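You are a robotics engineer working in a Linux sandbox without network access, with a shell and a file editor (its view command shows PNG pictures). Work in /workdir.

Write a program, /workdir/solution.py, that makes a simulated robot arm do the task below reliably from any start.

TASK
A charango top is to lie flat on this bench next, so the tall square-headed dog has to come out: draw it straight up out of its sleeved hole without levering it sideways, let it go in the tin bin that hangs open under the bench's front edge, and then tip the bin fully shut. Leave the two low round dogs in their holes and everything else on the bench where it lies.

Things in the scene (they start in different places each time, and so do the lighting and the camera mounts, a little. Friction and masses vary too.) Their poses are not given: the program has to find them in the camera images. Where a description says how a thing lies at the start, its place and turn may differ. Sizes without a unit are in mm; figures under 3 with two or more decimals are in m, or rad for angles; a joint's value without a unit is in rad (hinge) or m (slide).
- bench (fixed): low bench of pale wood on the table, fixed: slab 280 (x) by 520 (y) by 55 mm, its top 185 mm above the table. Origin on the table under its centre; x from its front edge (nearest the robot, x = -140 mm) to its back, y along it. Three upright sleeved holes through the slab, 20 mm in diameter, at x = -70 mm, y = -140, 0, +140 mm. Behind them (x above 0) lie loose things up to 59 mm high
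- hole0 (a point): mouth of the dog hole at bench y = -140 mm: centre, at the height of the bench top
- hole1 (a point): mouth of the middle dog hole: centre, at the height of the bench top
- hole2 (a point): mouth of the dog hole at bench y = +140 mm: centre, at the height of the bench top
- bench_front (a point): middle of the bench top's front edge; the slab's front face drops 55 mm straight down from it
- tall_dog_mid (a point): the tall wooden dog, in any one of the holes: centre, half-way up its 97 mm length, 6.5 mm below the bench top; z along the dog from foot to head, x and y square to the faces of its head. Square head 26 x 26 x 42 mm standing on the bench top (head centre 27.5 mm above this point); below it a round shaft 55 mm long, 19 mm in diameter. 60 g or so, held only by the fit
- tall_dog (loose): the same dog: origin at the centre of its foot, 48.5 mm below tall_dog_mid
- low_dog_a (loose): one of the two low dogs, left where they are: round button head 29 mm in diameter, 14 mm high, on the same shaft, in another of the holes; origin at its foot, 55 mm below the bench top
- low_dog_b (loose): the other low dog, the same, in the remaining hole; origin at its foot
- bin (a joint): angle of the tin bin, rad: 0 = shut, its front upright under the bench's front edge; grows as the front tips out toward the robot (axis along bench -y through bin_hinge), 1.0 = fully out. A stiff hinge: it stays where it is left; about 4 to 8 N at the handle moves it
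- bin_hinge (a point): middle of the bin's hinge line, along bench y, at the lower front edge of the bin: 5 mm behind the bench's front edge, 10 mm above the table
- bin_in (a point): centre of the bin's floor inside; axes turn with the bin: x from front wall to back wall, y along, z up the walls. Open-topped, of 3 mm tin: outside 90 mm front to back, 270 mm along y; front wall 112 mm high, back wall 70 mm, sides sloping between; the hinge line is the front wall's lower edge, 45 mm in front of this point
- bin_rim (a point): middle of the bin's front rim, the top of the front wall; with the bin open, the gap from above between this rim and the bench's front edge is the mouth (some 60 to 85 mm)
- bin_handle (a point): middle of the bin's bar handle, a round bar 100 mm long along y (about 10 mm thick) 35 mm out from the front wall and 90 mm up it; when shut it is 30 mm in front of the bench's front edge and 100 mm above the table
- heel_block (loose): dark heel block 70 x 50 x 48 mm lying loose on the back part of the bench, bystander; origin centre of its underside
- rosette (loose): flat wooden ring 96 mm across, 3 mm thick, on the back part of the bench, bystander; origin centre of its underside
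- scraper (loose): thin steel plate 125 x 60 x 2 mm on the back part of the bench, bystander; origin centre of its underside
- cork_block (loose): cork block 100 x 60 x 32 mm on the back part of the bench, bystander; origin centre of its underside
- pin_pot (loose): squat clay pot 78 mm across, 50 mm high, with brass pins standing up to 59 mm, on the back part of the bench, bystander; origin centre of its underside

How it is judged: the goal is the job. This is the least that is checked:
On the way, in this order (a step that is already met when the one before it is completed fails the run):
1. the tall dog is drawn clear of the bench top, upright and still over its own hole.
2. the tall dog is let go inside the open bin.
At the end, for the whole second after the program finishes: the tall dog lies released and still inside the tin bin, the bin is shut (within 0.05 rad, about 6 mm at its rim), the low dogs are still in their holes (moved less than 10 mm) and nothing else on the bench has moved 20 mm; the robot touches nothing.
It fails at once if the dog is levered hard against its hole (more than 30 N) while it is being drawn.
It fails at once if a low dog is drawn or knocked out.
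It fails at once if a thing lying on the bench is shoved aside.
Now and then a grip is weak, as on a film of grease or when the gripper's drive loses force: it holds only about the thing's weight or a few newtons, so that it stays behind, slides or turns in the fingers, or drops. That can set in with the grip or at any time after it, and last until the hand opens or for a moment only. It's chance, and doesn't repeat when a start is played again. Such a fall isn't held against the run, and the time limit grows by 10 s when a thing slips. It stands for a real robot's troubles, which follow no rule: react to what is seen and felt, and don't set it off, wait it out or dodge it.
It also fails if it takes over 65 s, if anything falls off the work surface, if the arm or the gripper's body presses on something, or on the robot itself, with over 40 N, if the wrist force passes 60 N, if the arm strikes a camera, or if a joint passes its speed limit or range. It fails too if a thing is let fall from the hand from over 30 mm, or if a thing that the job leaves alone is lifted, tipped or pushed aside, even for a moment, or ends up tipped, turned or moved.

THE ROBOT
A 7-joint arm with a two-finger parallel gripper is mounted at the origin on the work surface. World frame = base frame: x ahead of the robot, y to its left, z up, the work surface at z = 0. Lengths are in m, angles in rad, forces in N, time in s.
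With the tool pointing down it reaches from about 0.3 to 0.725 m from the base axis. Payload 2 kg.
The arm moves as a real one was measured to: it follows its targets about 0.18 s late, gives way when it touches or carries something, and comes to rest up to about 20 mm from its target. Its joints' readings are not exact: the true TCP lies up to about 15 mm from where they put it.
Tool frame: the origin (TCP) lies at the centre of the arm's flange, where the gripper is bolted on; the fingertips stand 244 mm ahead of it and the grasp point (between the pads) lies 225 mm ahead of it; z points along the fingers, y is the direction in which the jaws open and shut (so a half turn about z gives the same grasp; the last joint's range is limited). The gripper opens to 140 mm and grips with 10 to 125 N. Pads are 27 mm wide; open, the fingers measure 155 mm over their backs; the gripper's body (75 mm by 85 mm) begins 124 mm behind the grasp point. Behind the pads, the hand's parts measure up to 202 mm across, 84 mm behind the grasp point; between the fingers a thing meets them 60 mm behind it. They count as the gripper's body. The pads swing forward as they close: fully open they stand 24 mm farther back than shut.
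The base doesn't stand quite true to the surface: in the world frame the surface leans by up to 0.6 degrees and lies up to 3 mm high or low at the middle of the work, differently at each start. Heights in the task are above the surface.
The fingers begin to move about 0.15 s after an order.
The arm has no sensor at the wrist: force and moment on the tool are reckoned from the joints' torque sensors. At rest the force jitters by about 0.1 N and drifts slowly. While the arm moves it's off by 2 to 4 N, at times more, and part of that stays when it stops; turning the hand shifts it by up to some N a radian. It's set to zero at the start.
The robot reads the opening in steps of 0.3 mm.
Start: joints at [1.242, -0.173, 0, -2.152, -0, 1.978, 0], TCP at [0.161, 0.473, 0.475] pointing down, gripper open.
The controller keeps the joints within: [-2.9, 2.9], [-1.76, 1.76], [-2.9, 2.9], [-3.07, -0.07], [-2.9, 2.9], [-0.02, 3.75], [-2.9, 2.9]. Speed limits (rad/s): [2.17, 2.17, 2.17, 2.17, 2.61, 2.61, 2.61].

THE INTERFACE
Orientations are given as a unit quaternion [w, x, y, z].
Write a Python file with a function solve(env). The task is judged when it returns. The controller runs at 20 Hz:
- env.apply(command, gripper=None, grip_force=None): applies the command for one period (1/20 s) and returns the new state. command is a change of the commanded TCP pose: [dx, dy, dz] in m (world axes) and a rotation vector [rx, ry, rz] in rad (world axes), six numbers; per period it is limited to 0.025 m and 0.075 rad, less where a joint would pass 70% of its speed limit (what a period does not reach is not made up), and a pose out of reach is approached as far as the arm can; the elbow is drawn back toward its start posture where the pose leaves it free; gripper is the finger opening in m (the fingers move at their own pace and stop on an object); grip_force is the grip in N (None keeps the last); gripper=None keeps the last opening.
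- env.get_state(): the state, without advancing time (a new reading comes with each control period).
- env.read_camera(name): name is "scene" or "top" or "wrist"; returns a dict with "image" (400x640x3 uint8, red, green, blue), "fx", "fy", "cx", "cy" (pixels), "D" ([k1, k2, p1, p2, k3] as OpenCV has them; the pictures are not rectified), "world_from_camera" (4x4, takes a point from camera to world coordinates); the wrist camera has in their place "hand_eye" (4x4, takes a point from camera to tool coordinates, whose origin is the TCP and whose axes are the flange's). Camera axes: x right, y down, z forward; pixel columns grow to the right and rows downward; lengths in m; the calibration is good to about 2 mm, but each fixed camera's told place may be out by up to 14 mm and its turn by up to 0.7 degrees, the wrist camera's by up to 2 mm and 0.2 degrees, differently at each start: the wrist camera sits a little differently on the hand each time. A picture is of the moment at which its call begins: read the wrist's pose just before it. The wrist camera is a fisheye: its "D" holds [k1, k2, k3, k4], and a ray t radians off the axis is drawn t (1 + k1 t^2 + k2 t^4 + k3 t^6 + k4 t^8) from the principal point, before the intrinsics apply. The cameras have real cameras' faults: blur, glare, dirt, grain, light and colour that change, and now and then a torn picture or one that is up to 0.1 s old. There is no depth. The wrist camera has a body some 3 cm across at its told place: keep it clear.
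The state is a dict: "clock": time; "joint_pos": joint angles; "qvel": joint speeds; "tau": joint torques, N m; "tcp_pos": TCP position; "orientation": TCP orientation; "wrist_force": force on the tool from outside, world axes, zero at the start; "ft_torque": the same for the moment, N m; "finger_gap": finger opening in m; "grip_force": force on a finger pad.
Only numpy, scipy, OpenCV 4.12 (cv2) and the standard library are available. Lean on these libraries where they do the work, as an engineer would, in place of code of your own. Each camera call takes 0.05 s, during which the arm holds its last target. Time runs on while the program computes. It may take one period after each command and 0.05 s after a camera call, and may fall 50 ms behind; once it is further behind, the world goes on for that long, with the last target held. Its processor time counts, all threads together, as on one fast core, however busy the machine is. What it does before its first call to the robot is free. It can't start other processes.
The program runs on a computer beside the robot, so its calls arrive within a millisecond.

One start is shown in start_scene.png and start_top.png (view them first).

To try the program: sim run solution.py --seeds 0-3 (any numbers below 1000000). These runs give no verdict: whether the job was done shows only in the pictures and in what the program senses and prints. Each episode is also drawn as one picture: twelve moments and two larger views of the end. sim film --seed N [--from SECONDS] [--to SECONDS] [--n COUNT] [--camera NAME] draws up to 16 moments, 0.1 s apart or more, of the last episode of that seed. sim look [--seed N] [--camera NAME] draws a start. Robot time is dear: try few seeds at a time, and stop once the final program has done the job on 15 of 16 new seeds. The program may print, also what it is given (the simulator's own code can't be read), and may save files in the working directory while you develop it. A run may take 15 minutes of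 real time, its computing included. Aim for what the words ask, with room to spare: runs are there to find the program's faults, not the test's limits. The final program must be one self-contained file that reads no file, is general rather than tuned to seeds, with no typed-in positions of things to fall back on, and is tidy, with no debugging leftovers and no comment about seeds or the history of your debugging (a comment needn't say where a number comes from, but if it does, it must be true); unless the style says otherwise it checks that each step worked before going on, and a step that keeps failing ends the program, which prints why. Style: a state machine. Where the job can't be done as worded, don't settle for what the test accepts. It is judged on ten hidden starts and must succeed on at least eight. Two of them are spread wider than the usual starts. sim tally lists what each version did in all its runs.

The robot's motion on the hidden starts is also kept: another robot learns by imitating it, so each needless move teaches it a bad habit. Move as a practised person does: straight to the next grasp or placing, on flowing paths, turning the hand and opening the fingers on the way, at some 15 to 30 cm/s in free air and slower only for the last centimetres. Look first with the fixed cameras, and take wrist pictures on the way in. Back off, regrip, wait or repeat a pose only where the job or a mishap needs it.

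View /workdir/start_scene.png

View /workdir/start_top.png

```bash
cd /workdir; ls -la; sim --help; sim run --help; sim look --help; sim film --help; nproc; python3 -c "import matplotlib; print('mpl')"
```

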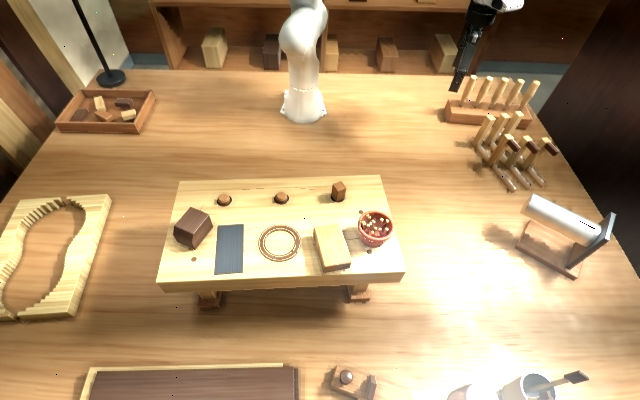

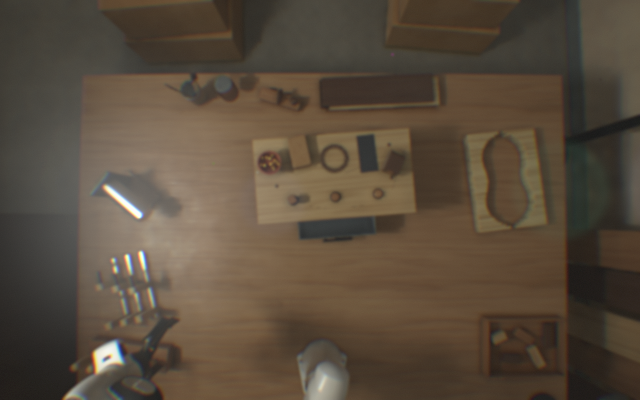

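```text
total 568
drwxr-xr-x  3 agent agent   4096 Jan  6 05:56 .
drwxr-xr-x 23 root  root    4096 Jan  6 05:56 ..
drwxr-xr-x  2 agent agent   4096 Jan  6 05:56 pics
-rw-r--r--  1 agent agent 302166 Jan  1  1970 start_scene.png
-rw-r--r--  1 agent agent 265920 Jan  1  1970 start_top.png
usage: sim [-h] {run,look,film,tally} ...

positional arguments:
  {run,look,film,tally}

options:
  -h, --help            show this help message and exit
usage: sim run [-h] [--seeds SEEDS] [--film] program

positional arguments:
  program

options:
  -h, --help     show this help message and exit
  --seeds SEEDS
  --film
usage: sim look [-h] [--seed SEED] [--camera CAMERA]

options:
  -h, --help       show this help message and exit
  --seed SEED
  --camera CAMERA
usage: sim film [-h] [--seed SEED] [--from START] [--to STOP] [--n N]
                [--camera CAMERA]

options:
  -h, --help       show this help message and exit
  --seed SEED
  --from START
  --to STOP
  --n N
  --camera CAMERA
4
Traceback (most recent call last):
  File "<string>", line 1, in <module>
    import matplotlib; print('mpl')
    ^^^^^^^^^^^^^^^^^
ModuleNotFoundError: No module named 'matplotlib'
```

```bash
cd /workdir; mkdir -p d; cat > cap.py <<'E'
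import numpy as np, cv2, pickle, time, os
def solve(env):
    s=env.get_state()
    out={'s':s}
    for n in ('scene','top','wrist'):
        out[n]=env.read_camera(n)
    k=len([f for f in os.listdir('/workdir/d') if f.startswith('s_')])
    pickle.dump(out,open('/workdir/d/s_%d.pkl'%k,'wb'))
    if k==0:
        print(s)
        for n in ('scene','top','wrist'): print({a:b for a,b in out[n].items() if a!='image'})
E
sim run cap.py --seeds 0-7; ls d pics; sim look --seed 1 --camera wrist
```

```text
seed 0: ran (1.45 s)
  peaks (forces smoothed over 0.04 s; joint_speed as a share of its limit): {'wrist_N': 0.05, 'joint_speed': 0.0}
seed 1: ran (1.45 s)
  peaks (forces smoothed over 0.04 s; joint_speed as a share of its limit): {'wrist_N': 0.05, 'joint_speed': 0.0}
seed 2: ran (1.45 s)
  peaks (forces smoothed over 0.04 s; joint_speed as a share of its limit): {'wrist_N': 0.04, 'joint_speed': 0.0}
seed 3: ran (1.45 s)
  peaks (forces smoothed over 0.04 s; joint_speed as a share of its limit): {'wrist_N': 0.04, 'joint_speed': 0.0}
  printed:
    {'clock': 0.0, 'joint_pos': array([ 1.24200114e+00, -1.68193507e-01, -3.07848638e-07, -2.15214754e+00,
            2.87444131e-06,  1.97838993e+00,  8.75474452e-07]), 'qvel': array([ 0.00036033,  0.00150109, -0.00066521, -0.00182527, -0.00031016,
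           -0.00203325, -0.00020316]), 'tau': array([ 2.23978515e-01, -2.66745245e+01,  5.44495701e-02,  2.44303920e+01,
            6.64212204e-01,  2.70969647e+00,  1.88454987e-02]), 'tcp_pos': array([0.16166256, 0.47383474, 0.47227848]), 'orientation': array([ 0.00161764,  0.81329421,  0.58184602, -0.00226341]), 'wrist_force': array([0., 0., 0.]), 'ft_torque': array([-0.00157591, -0.0021908 , -0.00335011]), 'grip_force': 0.0, 'finger_gap': 0.14005800000000002}
    {'fx': 326.13, 'fy': 324.79, 'cx': 300.79, 'cy': 206.64, 'D': array([ 0.023, -0.038,  0.   ,  0.   ,  0.   ]), 'world_from_camera': array([[ 0.01550315,  0.81821476, -0.57470362,  1.09026459],
           [ 0.99987082, -0.01512553,  0.00543795, -0.00289258],
           [-0.00424329, -0.57471368, -0.81834356,  0.81839907],
           [ 0.        ,  0.        ,  0.        ,  1.        ]])}
    {'fx': 333.7142857142857, 'fy': 333.7142857142857, 'cx': 323.5, 'cy': 205.7857142857143, 'D': array([-0.0309,  0.    ,  0.    ,  0.    ,  0.    ]), 'world_from_camera': array([[ 0.02377748, -0.99849484,  0.04942345,  0.51326735],
           [-0.99969047, -0.02338575,  0.00848936,  0.00931783],
           [-0.00732078, -0.04961001, -0.99874184,  1.29447967],
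           [ 0.        ,  0.        ,  0.        ,  1.        ]])}
    {'fx': 419.3, 'fy': 419.0, 'cx': 319.5, 'cy': 199.5, 'D': array([-0.012,  0.   ,  0.   ,  0.   ]), 'hand_eye': array([[-6.76432232e-05,  9.69641835e-01,  2.44529565e-01,
            -8.23894735e-02],
           [-9.99999825e-01, -2.09437215e-04,  5.53862984e-04,
            -2.00100815e-02],
           [ 5.88262311e-04, -2.44529484e-01,  9.69641679e-01,
             1.98719257e-02],
           [ 0.00000000e+00,  0.00000000e+00,  0.00000000e+00,
             1.00000000e+00]])}
seed 4: ran (1.45 s)
  peaks (forces smoothed over 0.04 s; joint_speed as a share of its limit): {'wrist_N': 0.04, 'joint_speed': 0.0}
seed 5: ran (1.45 s)
  peaks (forces smoothed over 0.04 s; joint_speed as a share of its limit): {'wrist_N': 0.03, 'joint_speed': 0.0}
seed 6: ran (1.45 s)
  peaks (forces smoothed over 0.04 s; joint_speed as a share of its limit): {'wrist_N': 0.03, 'joint_speed': 0.0}
seed 7: ran (1.45 s)
  peaks (forces smoothed over 0.04 s; joint_speed as a share of its limit): {'wrist_N': 0.06, 'joint_speed': 0.0}
8 run
d:
s_0.pkl
s_1.pkl
s_2.pkl
s_3.pkl
s_4.pkl
s_5.pkl
s_6.pkl
s_7.pkl

pics:
picture: /workdir/pics/look_1.png
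```

```bash
cd /workdir; cat > mont.py <<'E'
import pickle,cv2,numpy as np
D=[pickle.load(open('d/s_%d.pkl'%k,'rb')) for k in range(8)]
for n in ('scene','top','wrist'):
    im=[d[n]['image'][...,::-1] for d in D]
    cv2.imwrite('pics/m_%s.png'%n,np.vstack([np.hstack(im[i:i+2]) for i in range(0,8,2)]))
for d in D: print(d['scene']['world_from_camera'][:3,3],d['top']['world_from_camera'][:3,3],d['wrist']['hand_eye'][:3,3])
E
python3 mont.py
```

View /workdir/pics/m_scene.png

View /workdir/pics/m_top.png

View /workdir/pics/look_1.png

```text
[ 1.09026459 -0.00289258  0.81839907] [0.51326735 0.00931783 1.29447967] [-0.08238947 -0.02001008  0.01987193]
[ 1.07995132 -0.00417743  0.83855376] [ 0.52320889 -0.0044529   1.27192029] [-0.08238965 -0.02001021  0.01987221]
[1.09511103 0.00744492 0.81416859] [0.51174855 0.02034353 1.29762921] [-0.08238941 -0.02000998  0.01987186]
[ 1.09257445 -0.01815624  0.78570052] [0.50622629 0.01692311 1.28456888] [-0.08238961 -0.02001053  0.01987184]
[1.09992436 0.02356855 0.82216649] [0.50584034 0.00422328 1.287388  ] [-0.08238972 -0.02001088  0.01987177]
[ 1.0901014  -0.01368602  0.81743305] [0.50993003 0.01450783 1.27314563] [-0.0823894  -0.02000973  0.01987206]
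[ 1.08924476e+00 -1.02905041e-05  8.26254891e-01] [ 5.42472667e-01 -7.82197139e-04  1.28477238e+00] [-0.08238956 -0.02001044  0.01987181]
[ 1.06818509 -0.01653495  0.79545053] [ 0.48442091 -0.00775365  1.27094213] [-0.08238957 -0.02001116  0.01987119]
```

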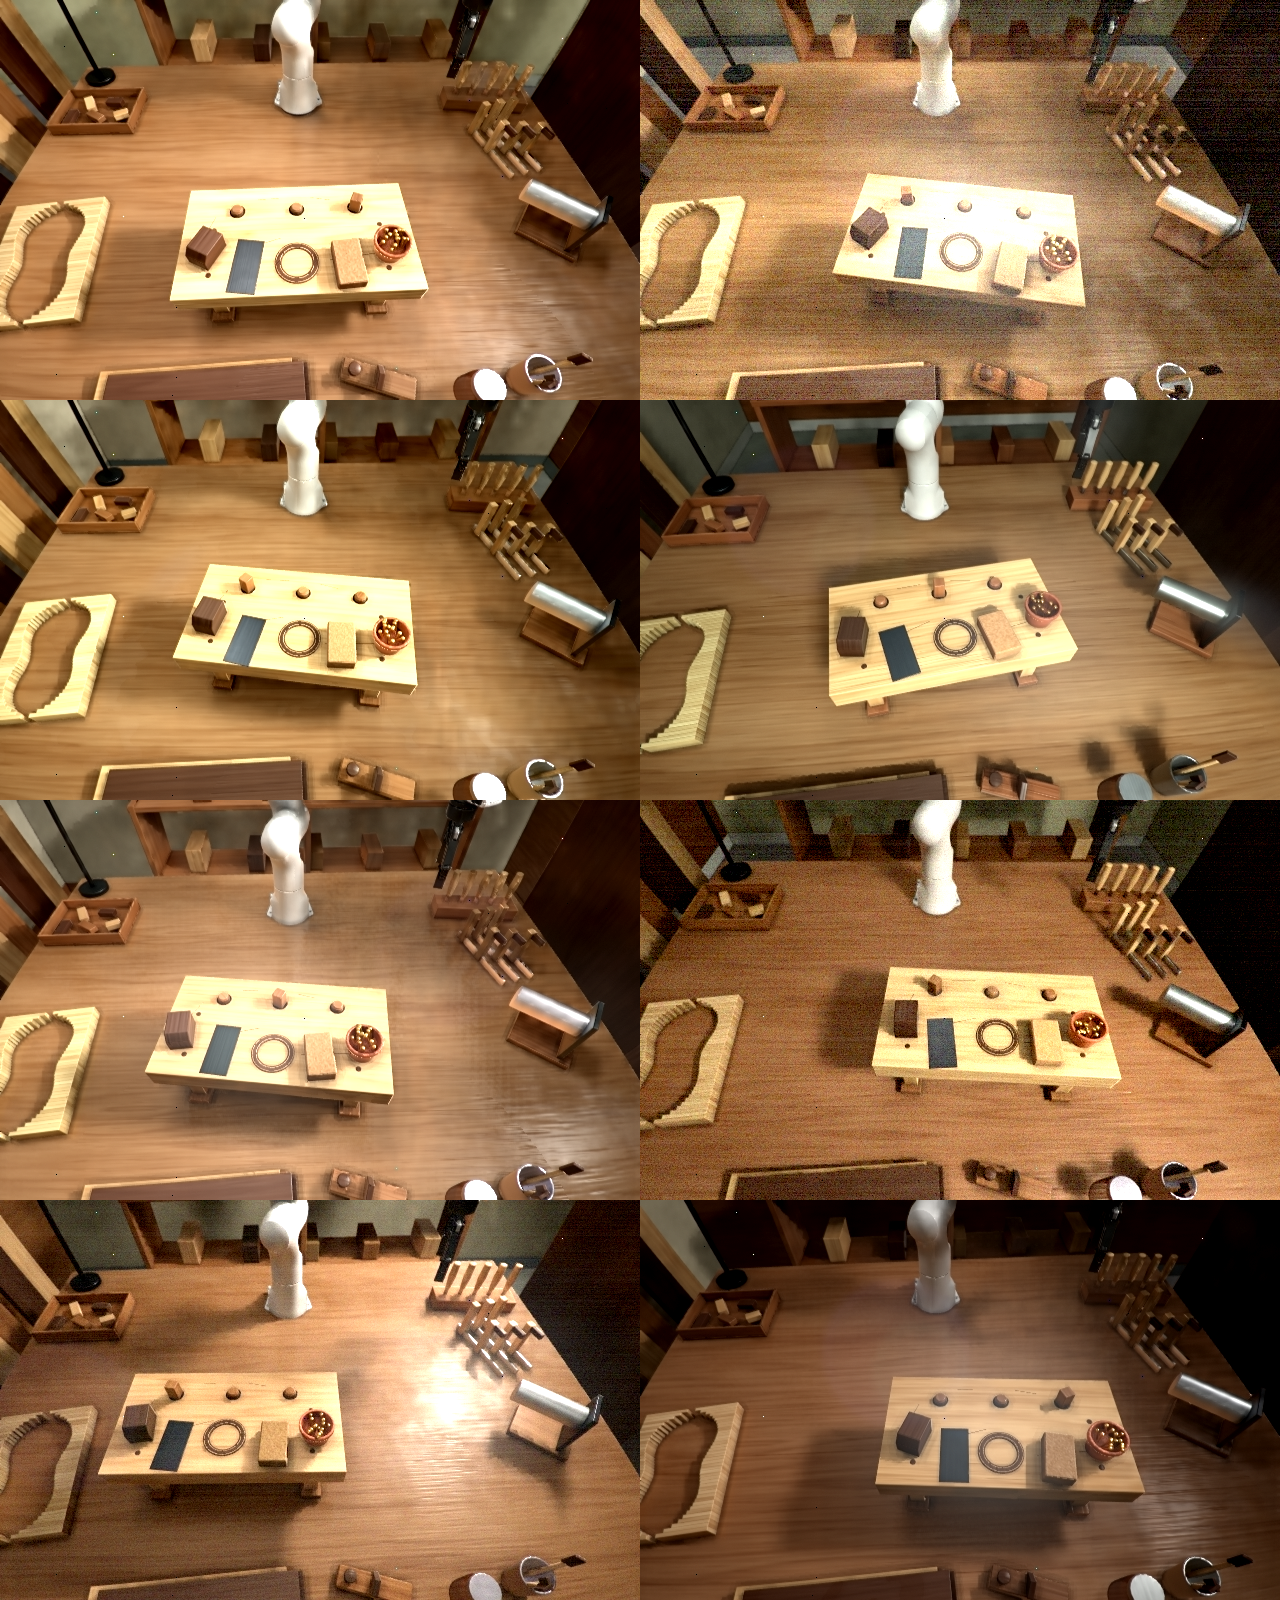

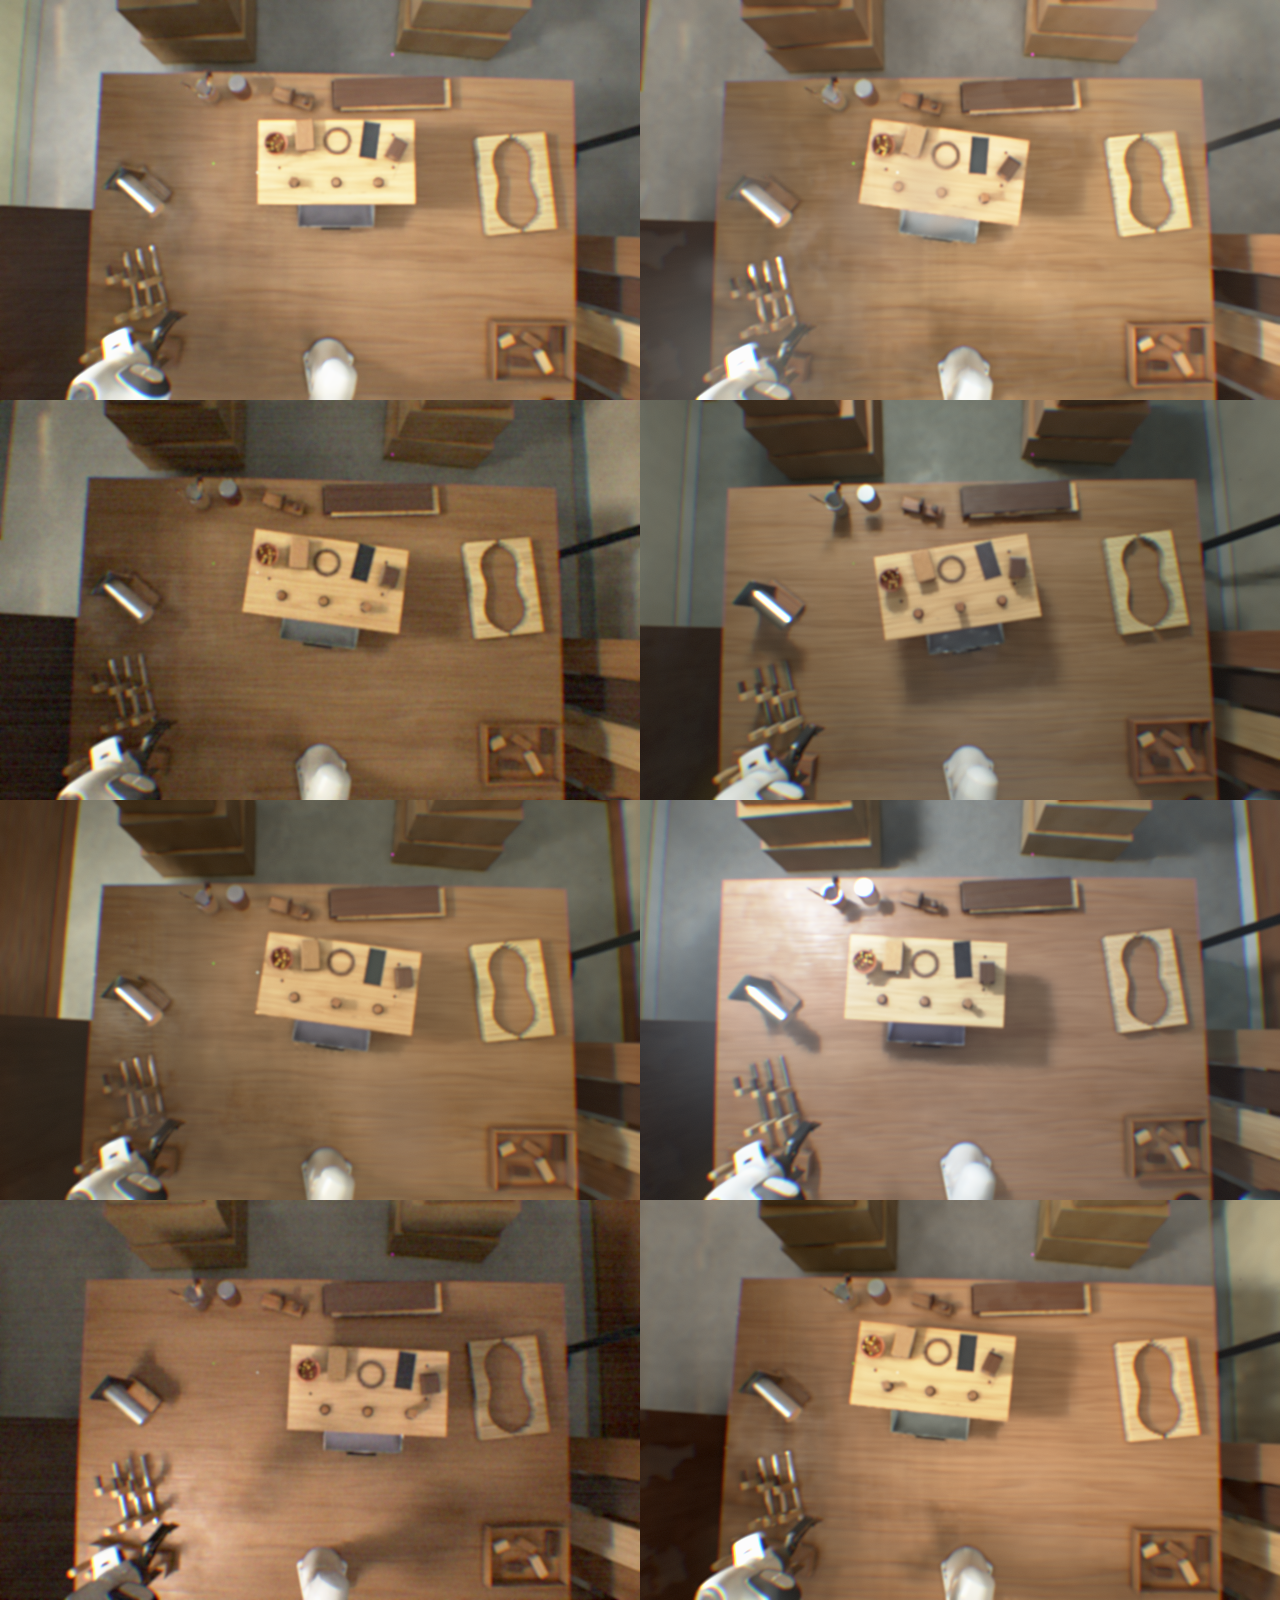

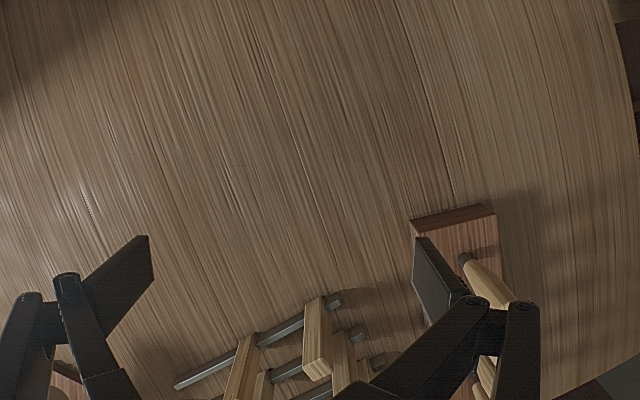

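```bash
cd /workdir; cat > v1.py <<'E'
import numpy as np, cv2
from scipy.spatial.transform import Rotation as Rot
TOP=0.185
def rz(a): return Rot.from_rotvec([0,0,a]).as_matrix()
class View:
    def __init__(s,shot,tool=None):
        s.image=shot['image']; s.f=np.array([shot['fx'],shot['fy']]); s.c=np.array([shot['cx'],shot['cy']]); s.D=shot['D']
        s.fish='hand_eye' in shot
        s.T=tool@shot['hand_eye'] if s.fish else shot['world_from_camera']
    def project(s,P):
        q=(P-s.T[:3,3])@s.T[:3,:3]
        xy=q[...,:2]/np.maximum(q[...,2:],1e-3); r2=(xy**2).sum(-1,keepdims=True)
        if s.fish:
            r=np.sqrt(r2)+1e-9; t=np.arctan(r); k=t*(1+s.D[0]*t*t)/r
        else: k=1+s.D[0]*r2+s.D[1]*r2**2
        return xy*k*s.f+s.c
    def plan(s,xs,ys,z):
        P=np.stack(np.broadcast_arrays(xs[:,None],ys[None,:],z),-1)
        return cv2.remap(s.image,s.project(P).astype(np.float32),None,cv2.INTER_LINEAR,borderMode=cv2.BORDER_REPLICATE)
def coarse(v):
    res=0.005
    xs=np.arange(0.25,1.0,res); ys=np.arange(-0.6,0.6,res)
    g=np.log(v.plan(xs,ys,TOP)[...,:2].astype(np.float32).mean(-1)+10)
    g=cv2.GaussianBlur(g,(0,0),1)
    h,w=g.shape; a,b=28,52; best=(-1,)
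    for deg in np.arange(-40,41,2.):
        M=cv2.getRotationMatrix2D((w/2,h/2),deg,1)
        r=cv2.warpAffine(g,M,(w,h),flags=cv2.INTER_LINEAR|cv2.WARP_INVERSE_MAP,borderMode=cv2.BORDER_REPLICATE)
        gx=cv2.blur(np.clip(cv2.Sobel(r,-1,0,1)/8,-.05,.05),(2*b+1,1)); gy=cv2.blur(np.clip(cv2.Sobel(r,-1,1,0)/8,-.05,.05),(1,2*a+1))
        S=gx[:-2*a,b:-b]-gx[2*a:,b:-b]+gy[a:-a,:-2*b]-gy[a:-a,2*b:]
        _,m,_,(j,i)=cv2.minMaxLoc(S)
        if m>best[0]:
            c=M@[j+b,i+a,1]; best=(m,xs[0]+c[1]*res,ys[0]+c[0]*res,-np.radians(deg))
    return best
if __name__=='__main__':
    import pickle,time
    rows=[]
    for k in range(8):
        d=pickle.load(open('d/s_%d.pkl'%k,'rb')); row=[]
        for n in('top','scene'):
            v=View(d[n]); t=time.time(); b=coarse(v); print(k,n,np.round(b,3),round(time.time()-t,3))
            u=np.arange(-.26,.16,.001); w=np.arange(-.3,.3,.001)
            P=np.stack(np.broadcast_arrays(u[:,None],w[None,:],TOP),-1)@rz(b[3]).T+[b[1],b[2],0]
            row.append(cv2.remap(v.image,v.project(P).astype(np.float32),None,cv2.INTER_CUBIC)[:240,:,::-1])
        rows.append(np.hstack(row))
    cv2.imwrite('pics/r.png',np.vstack(rows))
E
python3 v1.py
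```

View /workdir/pics/r.png

```text
0 top [ 0.196  0.721 -0.017 -0.035] 0.03
0 scene [ 0.198  0.72  -0.007 -0.035] 0.027
1 top [0.195 0.71  0.064 0.14 ] 0.026
1 scene [0.137 0.684 0.062 0.14 ] 0.026
2 top [ 0.189  0.685 -0.003  0.14 ] 0.027
2 scene [0.195 0.67  0.    0.105] 0.027
3 top [ 0.192  0.648  0.049 -0.14 ] 0.027
3 scene [ 0.163  0.677  0.027 -0.14 ] 0.026
4 top [ 0.198  0.666 -0.031  0.14 ] 0.027
4 scene [ 0.158  0.657 -0.033  0.105] 0.027
5 top [0.176 0.664 0.128 0.07 ] 0.027
5 scene [0.171 0.664 0.128 0.07 ] 0.026
6 top [ 0.199  0.65  -0.151  0.035] 0.027
6 scene [ 0.193  0.655 -0.145 -0.   ] 0.027
7 top [0.2   0.699 0.13  0.07 ] 0.027
7 scene [0.188 0.695 0.14  0.07 ] 0.027
```

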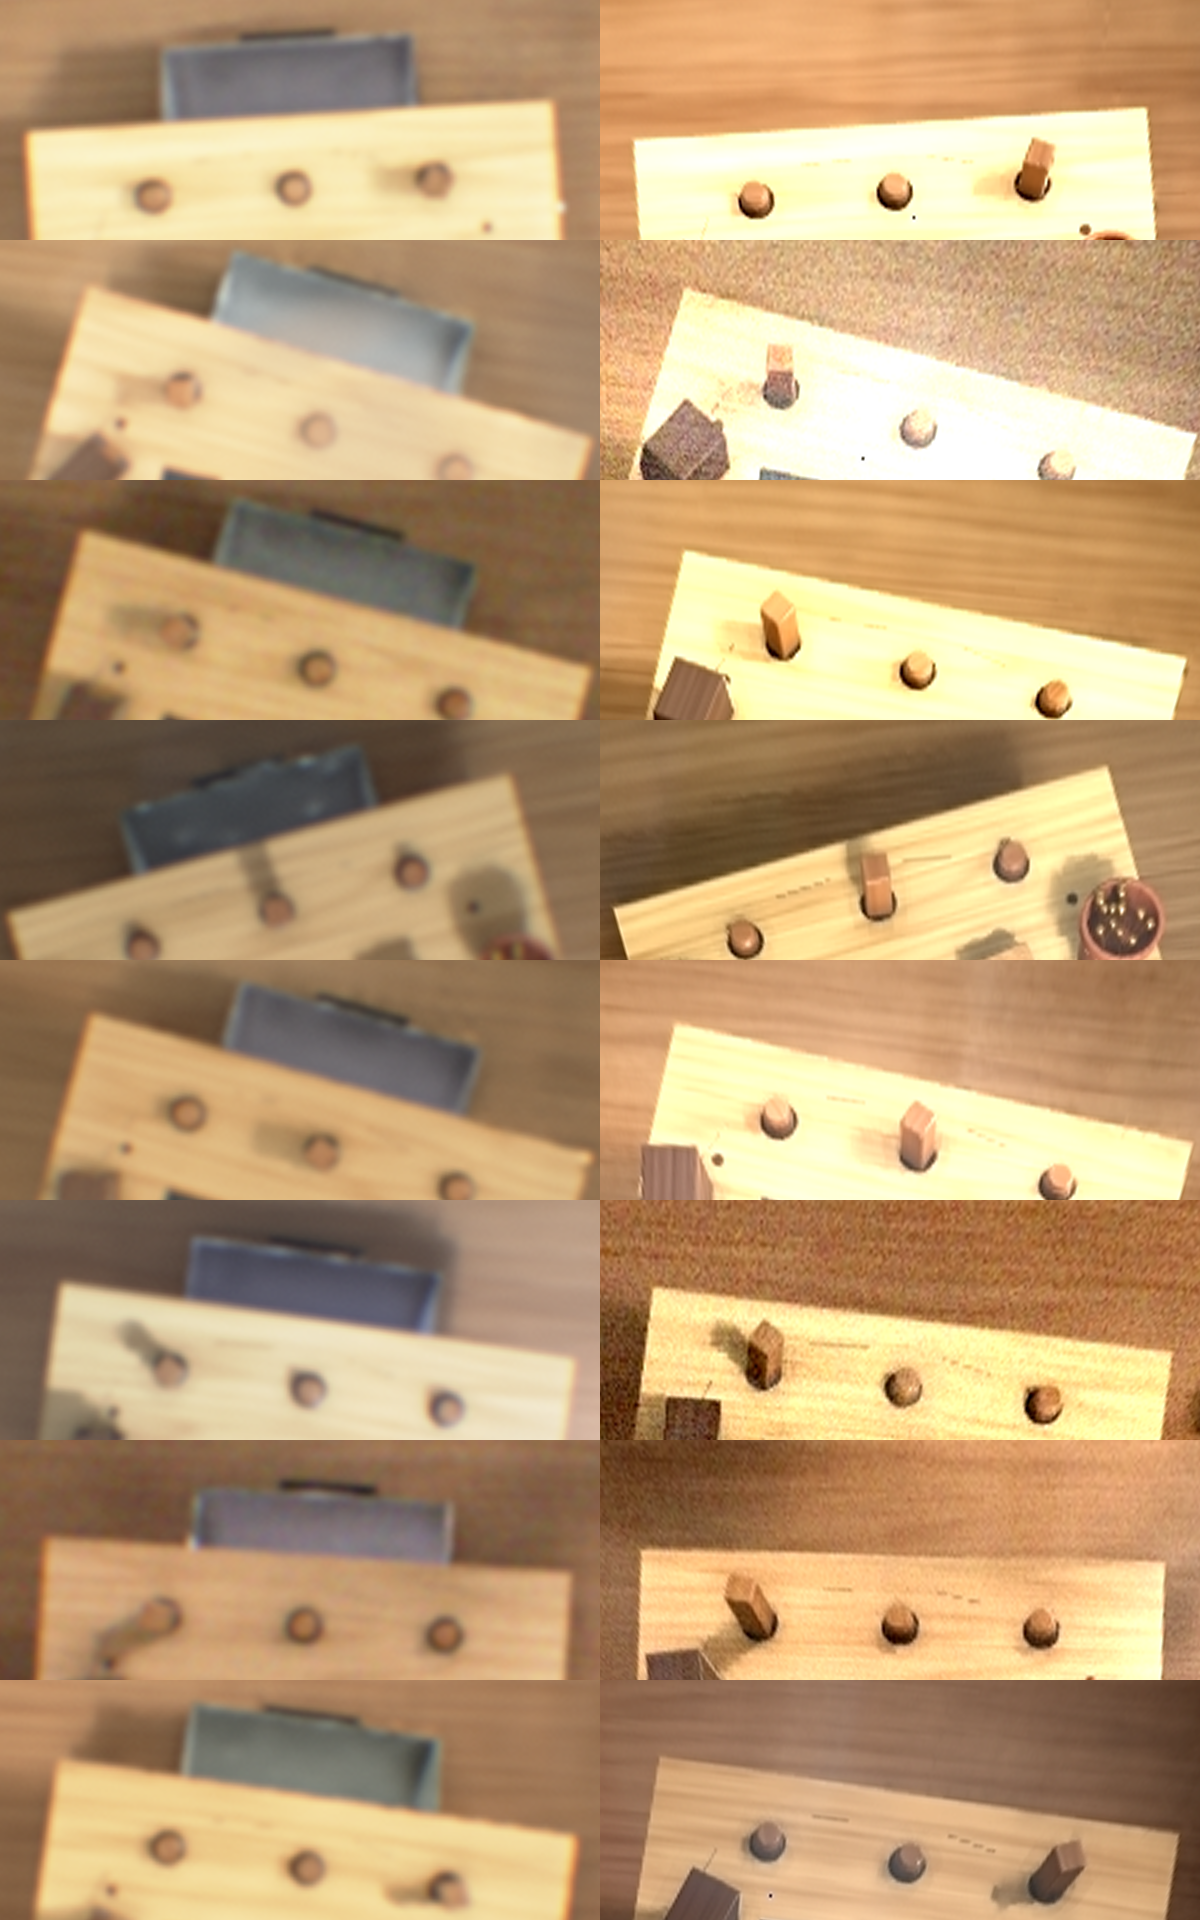

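```bash
cd /workdir; sed -i 's/,-np.radians(deg))/,np.radians(deg))/' v1.py; cat > exp1.py <<'E'
exec(open('/workdir/v1.py').read().split("if __name__")[0])
import pickle
def solve(env):
    s=env.get_state(); log=[]; fr=[]
    top=env.read_camera('top'); sc=env.read_camera('scene')
    b=coarse(View(top)); vs=View(sc); b2=coarse(vs)
    def W(p,b=b): return rz(b[3])@np.array(p)+[b[1],b[2],0]
    sco=[]
    for y in(-.14,0,.14):
        u=vs.project(W([-.07,y,TOP+.042],b2)).astype(int); u0=vs.project(W([-.1,y+.04,TOP],b2)).astype(int)
        sco.append(sc['image'][u[1]-2:u[1]+3,u[0]-3:u[0]+4,1].mean()/sc['image'][u0[1]-2:u0[1]+3,u0[0]-3:u0[0]+4,1].mean())
    y=(-.14,0,.14)[int(np.argmin(sco))]; print(b,sco)
    s=env.get_state()
    q=s['orientation']; R=Rot.from_quat(np.r_[q[1:],q[0]]); p=s['tcp_pos'].copy()
    def go(g,R1,T,shoot=0,hold=0,grip=None):
        nonlocal p,R,s
        p1=g-R1.apply([0,0,.225]); p0=p.copy();R0=R; n=int(T*20); rv=(R1*R0.inv()).as_rotvec()
        for i in range(1,n+hold+1):
            u=min(i/n,1); u=u**3*(10-15*u+6*u*u)
            pn=p0+u*(p1-p0); Rn=Rot.from_rotvec(rv*u)*R0
            s=env.apply(np.r_[pn-p,(Rn*R.inv()).as_rotvec()],gripper=grip); p,R=pn,Rn
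            log.append((s,p.copy(),R.as_quat()))
            if shoot and i%shoot==0: fr.append((s,env.read_camera('wrist')))
    def ori(yaw,tilt=0): return Rot.from_euler('z',yaw)*Rot.from_euler('y',-tilt)*Rot.from_euler('x',np.pi)
    go(W([-.07,y,.33]),ori(b[3]),2.5,5,20,.07)
    go(W([-.07,y,.275]),ori(b[3]),1,10,20)
    go(W([-.07,y,.275]),ori(b[3]+.6),1,10,10)
    go(W([-.07,y,.33]),ori(b[3]+.6),1,0,10)
    go(W([-.19,y*.3,.27]),ori(b[3],.3),1,10,10,.026)
    go(W([-.30,0,.17]),ori(b[3],.3),1,10,10,0)
    go(W([-.30,0,.08]),ori(b[3],.2),1,10,10,0)
    pickle.dump(dict(top=top,scene=sc,log=log,fr=fr,b=b,y=y),open('/workdir/d/e_%d.pkl'%int(b[1]*1000+b[2]*1e6+200000),'wb'))
E
sim run exp1.py --seeds 0-3; ls d
```

```text
seed 0: ran (15.9 s)
  peaks (forces smoothed over 0.04 s; joint_speed as a share of its limit): {'wrist_N': 2.19, 'joint_speed': 0.6}
  printed:
    (0.19563855230808258, np.float64(0.7097080877276227), np.float64(0.06383212258361282), np.float64(-0.13962634015954636)) [np.float64(0.8796638655462184), np.float64(1.0), np.float64(1.0)]
seed 1: ran (15.9 s)
  peaks (forces smoothed over 0.04 s; joint_speed as a share of its limit): {'wrist_N': 1.78, 'joint_speed': 0.59}
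  printed:
    (0.19199568033218384, np.float64(0.6484452525190442), np.float64(0.04873725612217272), np.float64(0.13962634015954636)) [np.float64(0.8898876404494382), np.float64(0.6348766653475795), np.float64(0.9442166728786184)]
seed 2: ran (15.9 s)
  peaks (forces smoothed over 0.04 s; joint_speed as a share of its limit): {'wrist_N': 2.25, 'joint_speed': 0.6}
  printed:
    (0.18900775909423828, np.float64(0.6851119496292946), np.float64(-0.003399045713896043), np.float64(-0.13962634015954636)) [np.float64(0.8102981029810298), np.float64(1.0024710771650005), np.float64(1.0)]
seed 3: ran (15.9 s)
  peaks (forces smoothed over 0.04 s; joint_speed as a share of its limit): {'wrist_N': 1.92, 'joint_speed': 0.63}
  printed:
    (0.19602245092391968, np.float64(0.7208146159843767), np.float64(-0.021669318488739875), np.float64(0.03490658503988659)) [np.float64(1.0), np.float64(1.0022459292532286), np.float64(0.6066106442577031)]
seed 0 drawn, picture: /workdir/pics/film_12_0.png
seed 1 drawn, picture: /workdir/pics/film_12_1.png
seed 2 drawn, picture: /workdir/pics/film_12_2.png
seed 3 drawn, picture: /workdir/pics/film_12_3.png
4 run
e_179051.pkl
e_197286.pkl
e_249385.pkl
e_264541.pkl
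s_0.pkl
s_1.pkl
s_2.pkl
s_3.pkl
s_4.pkl
s_5.pkl
s_6.pkl
s_7.pkl
```

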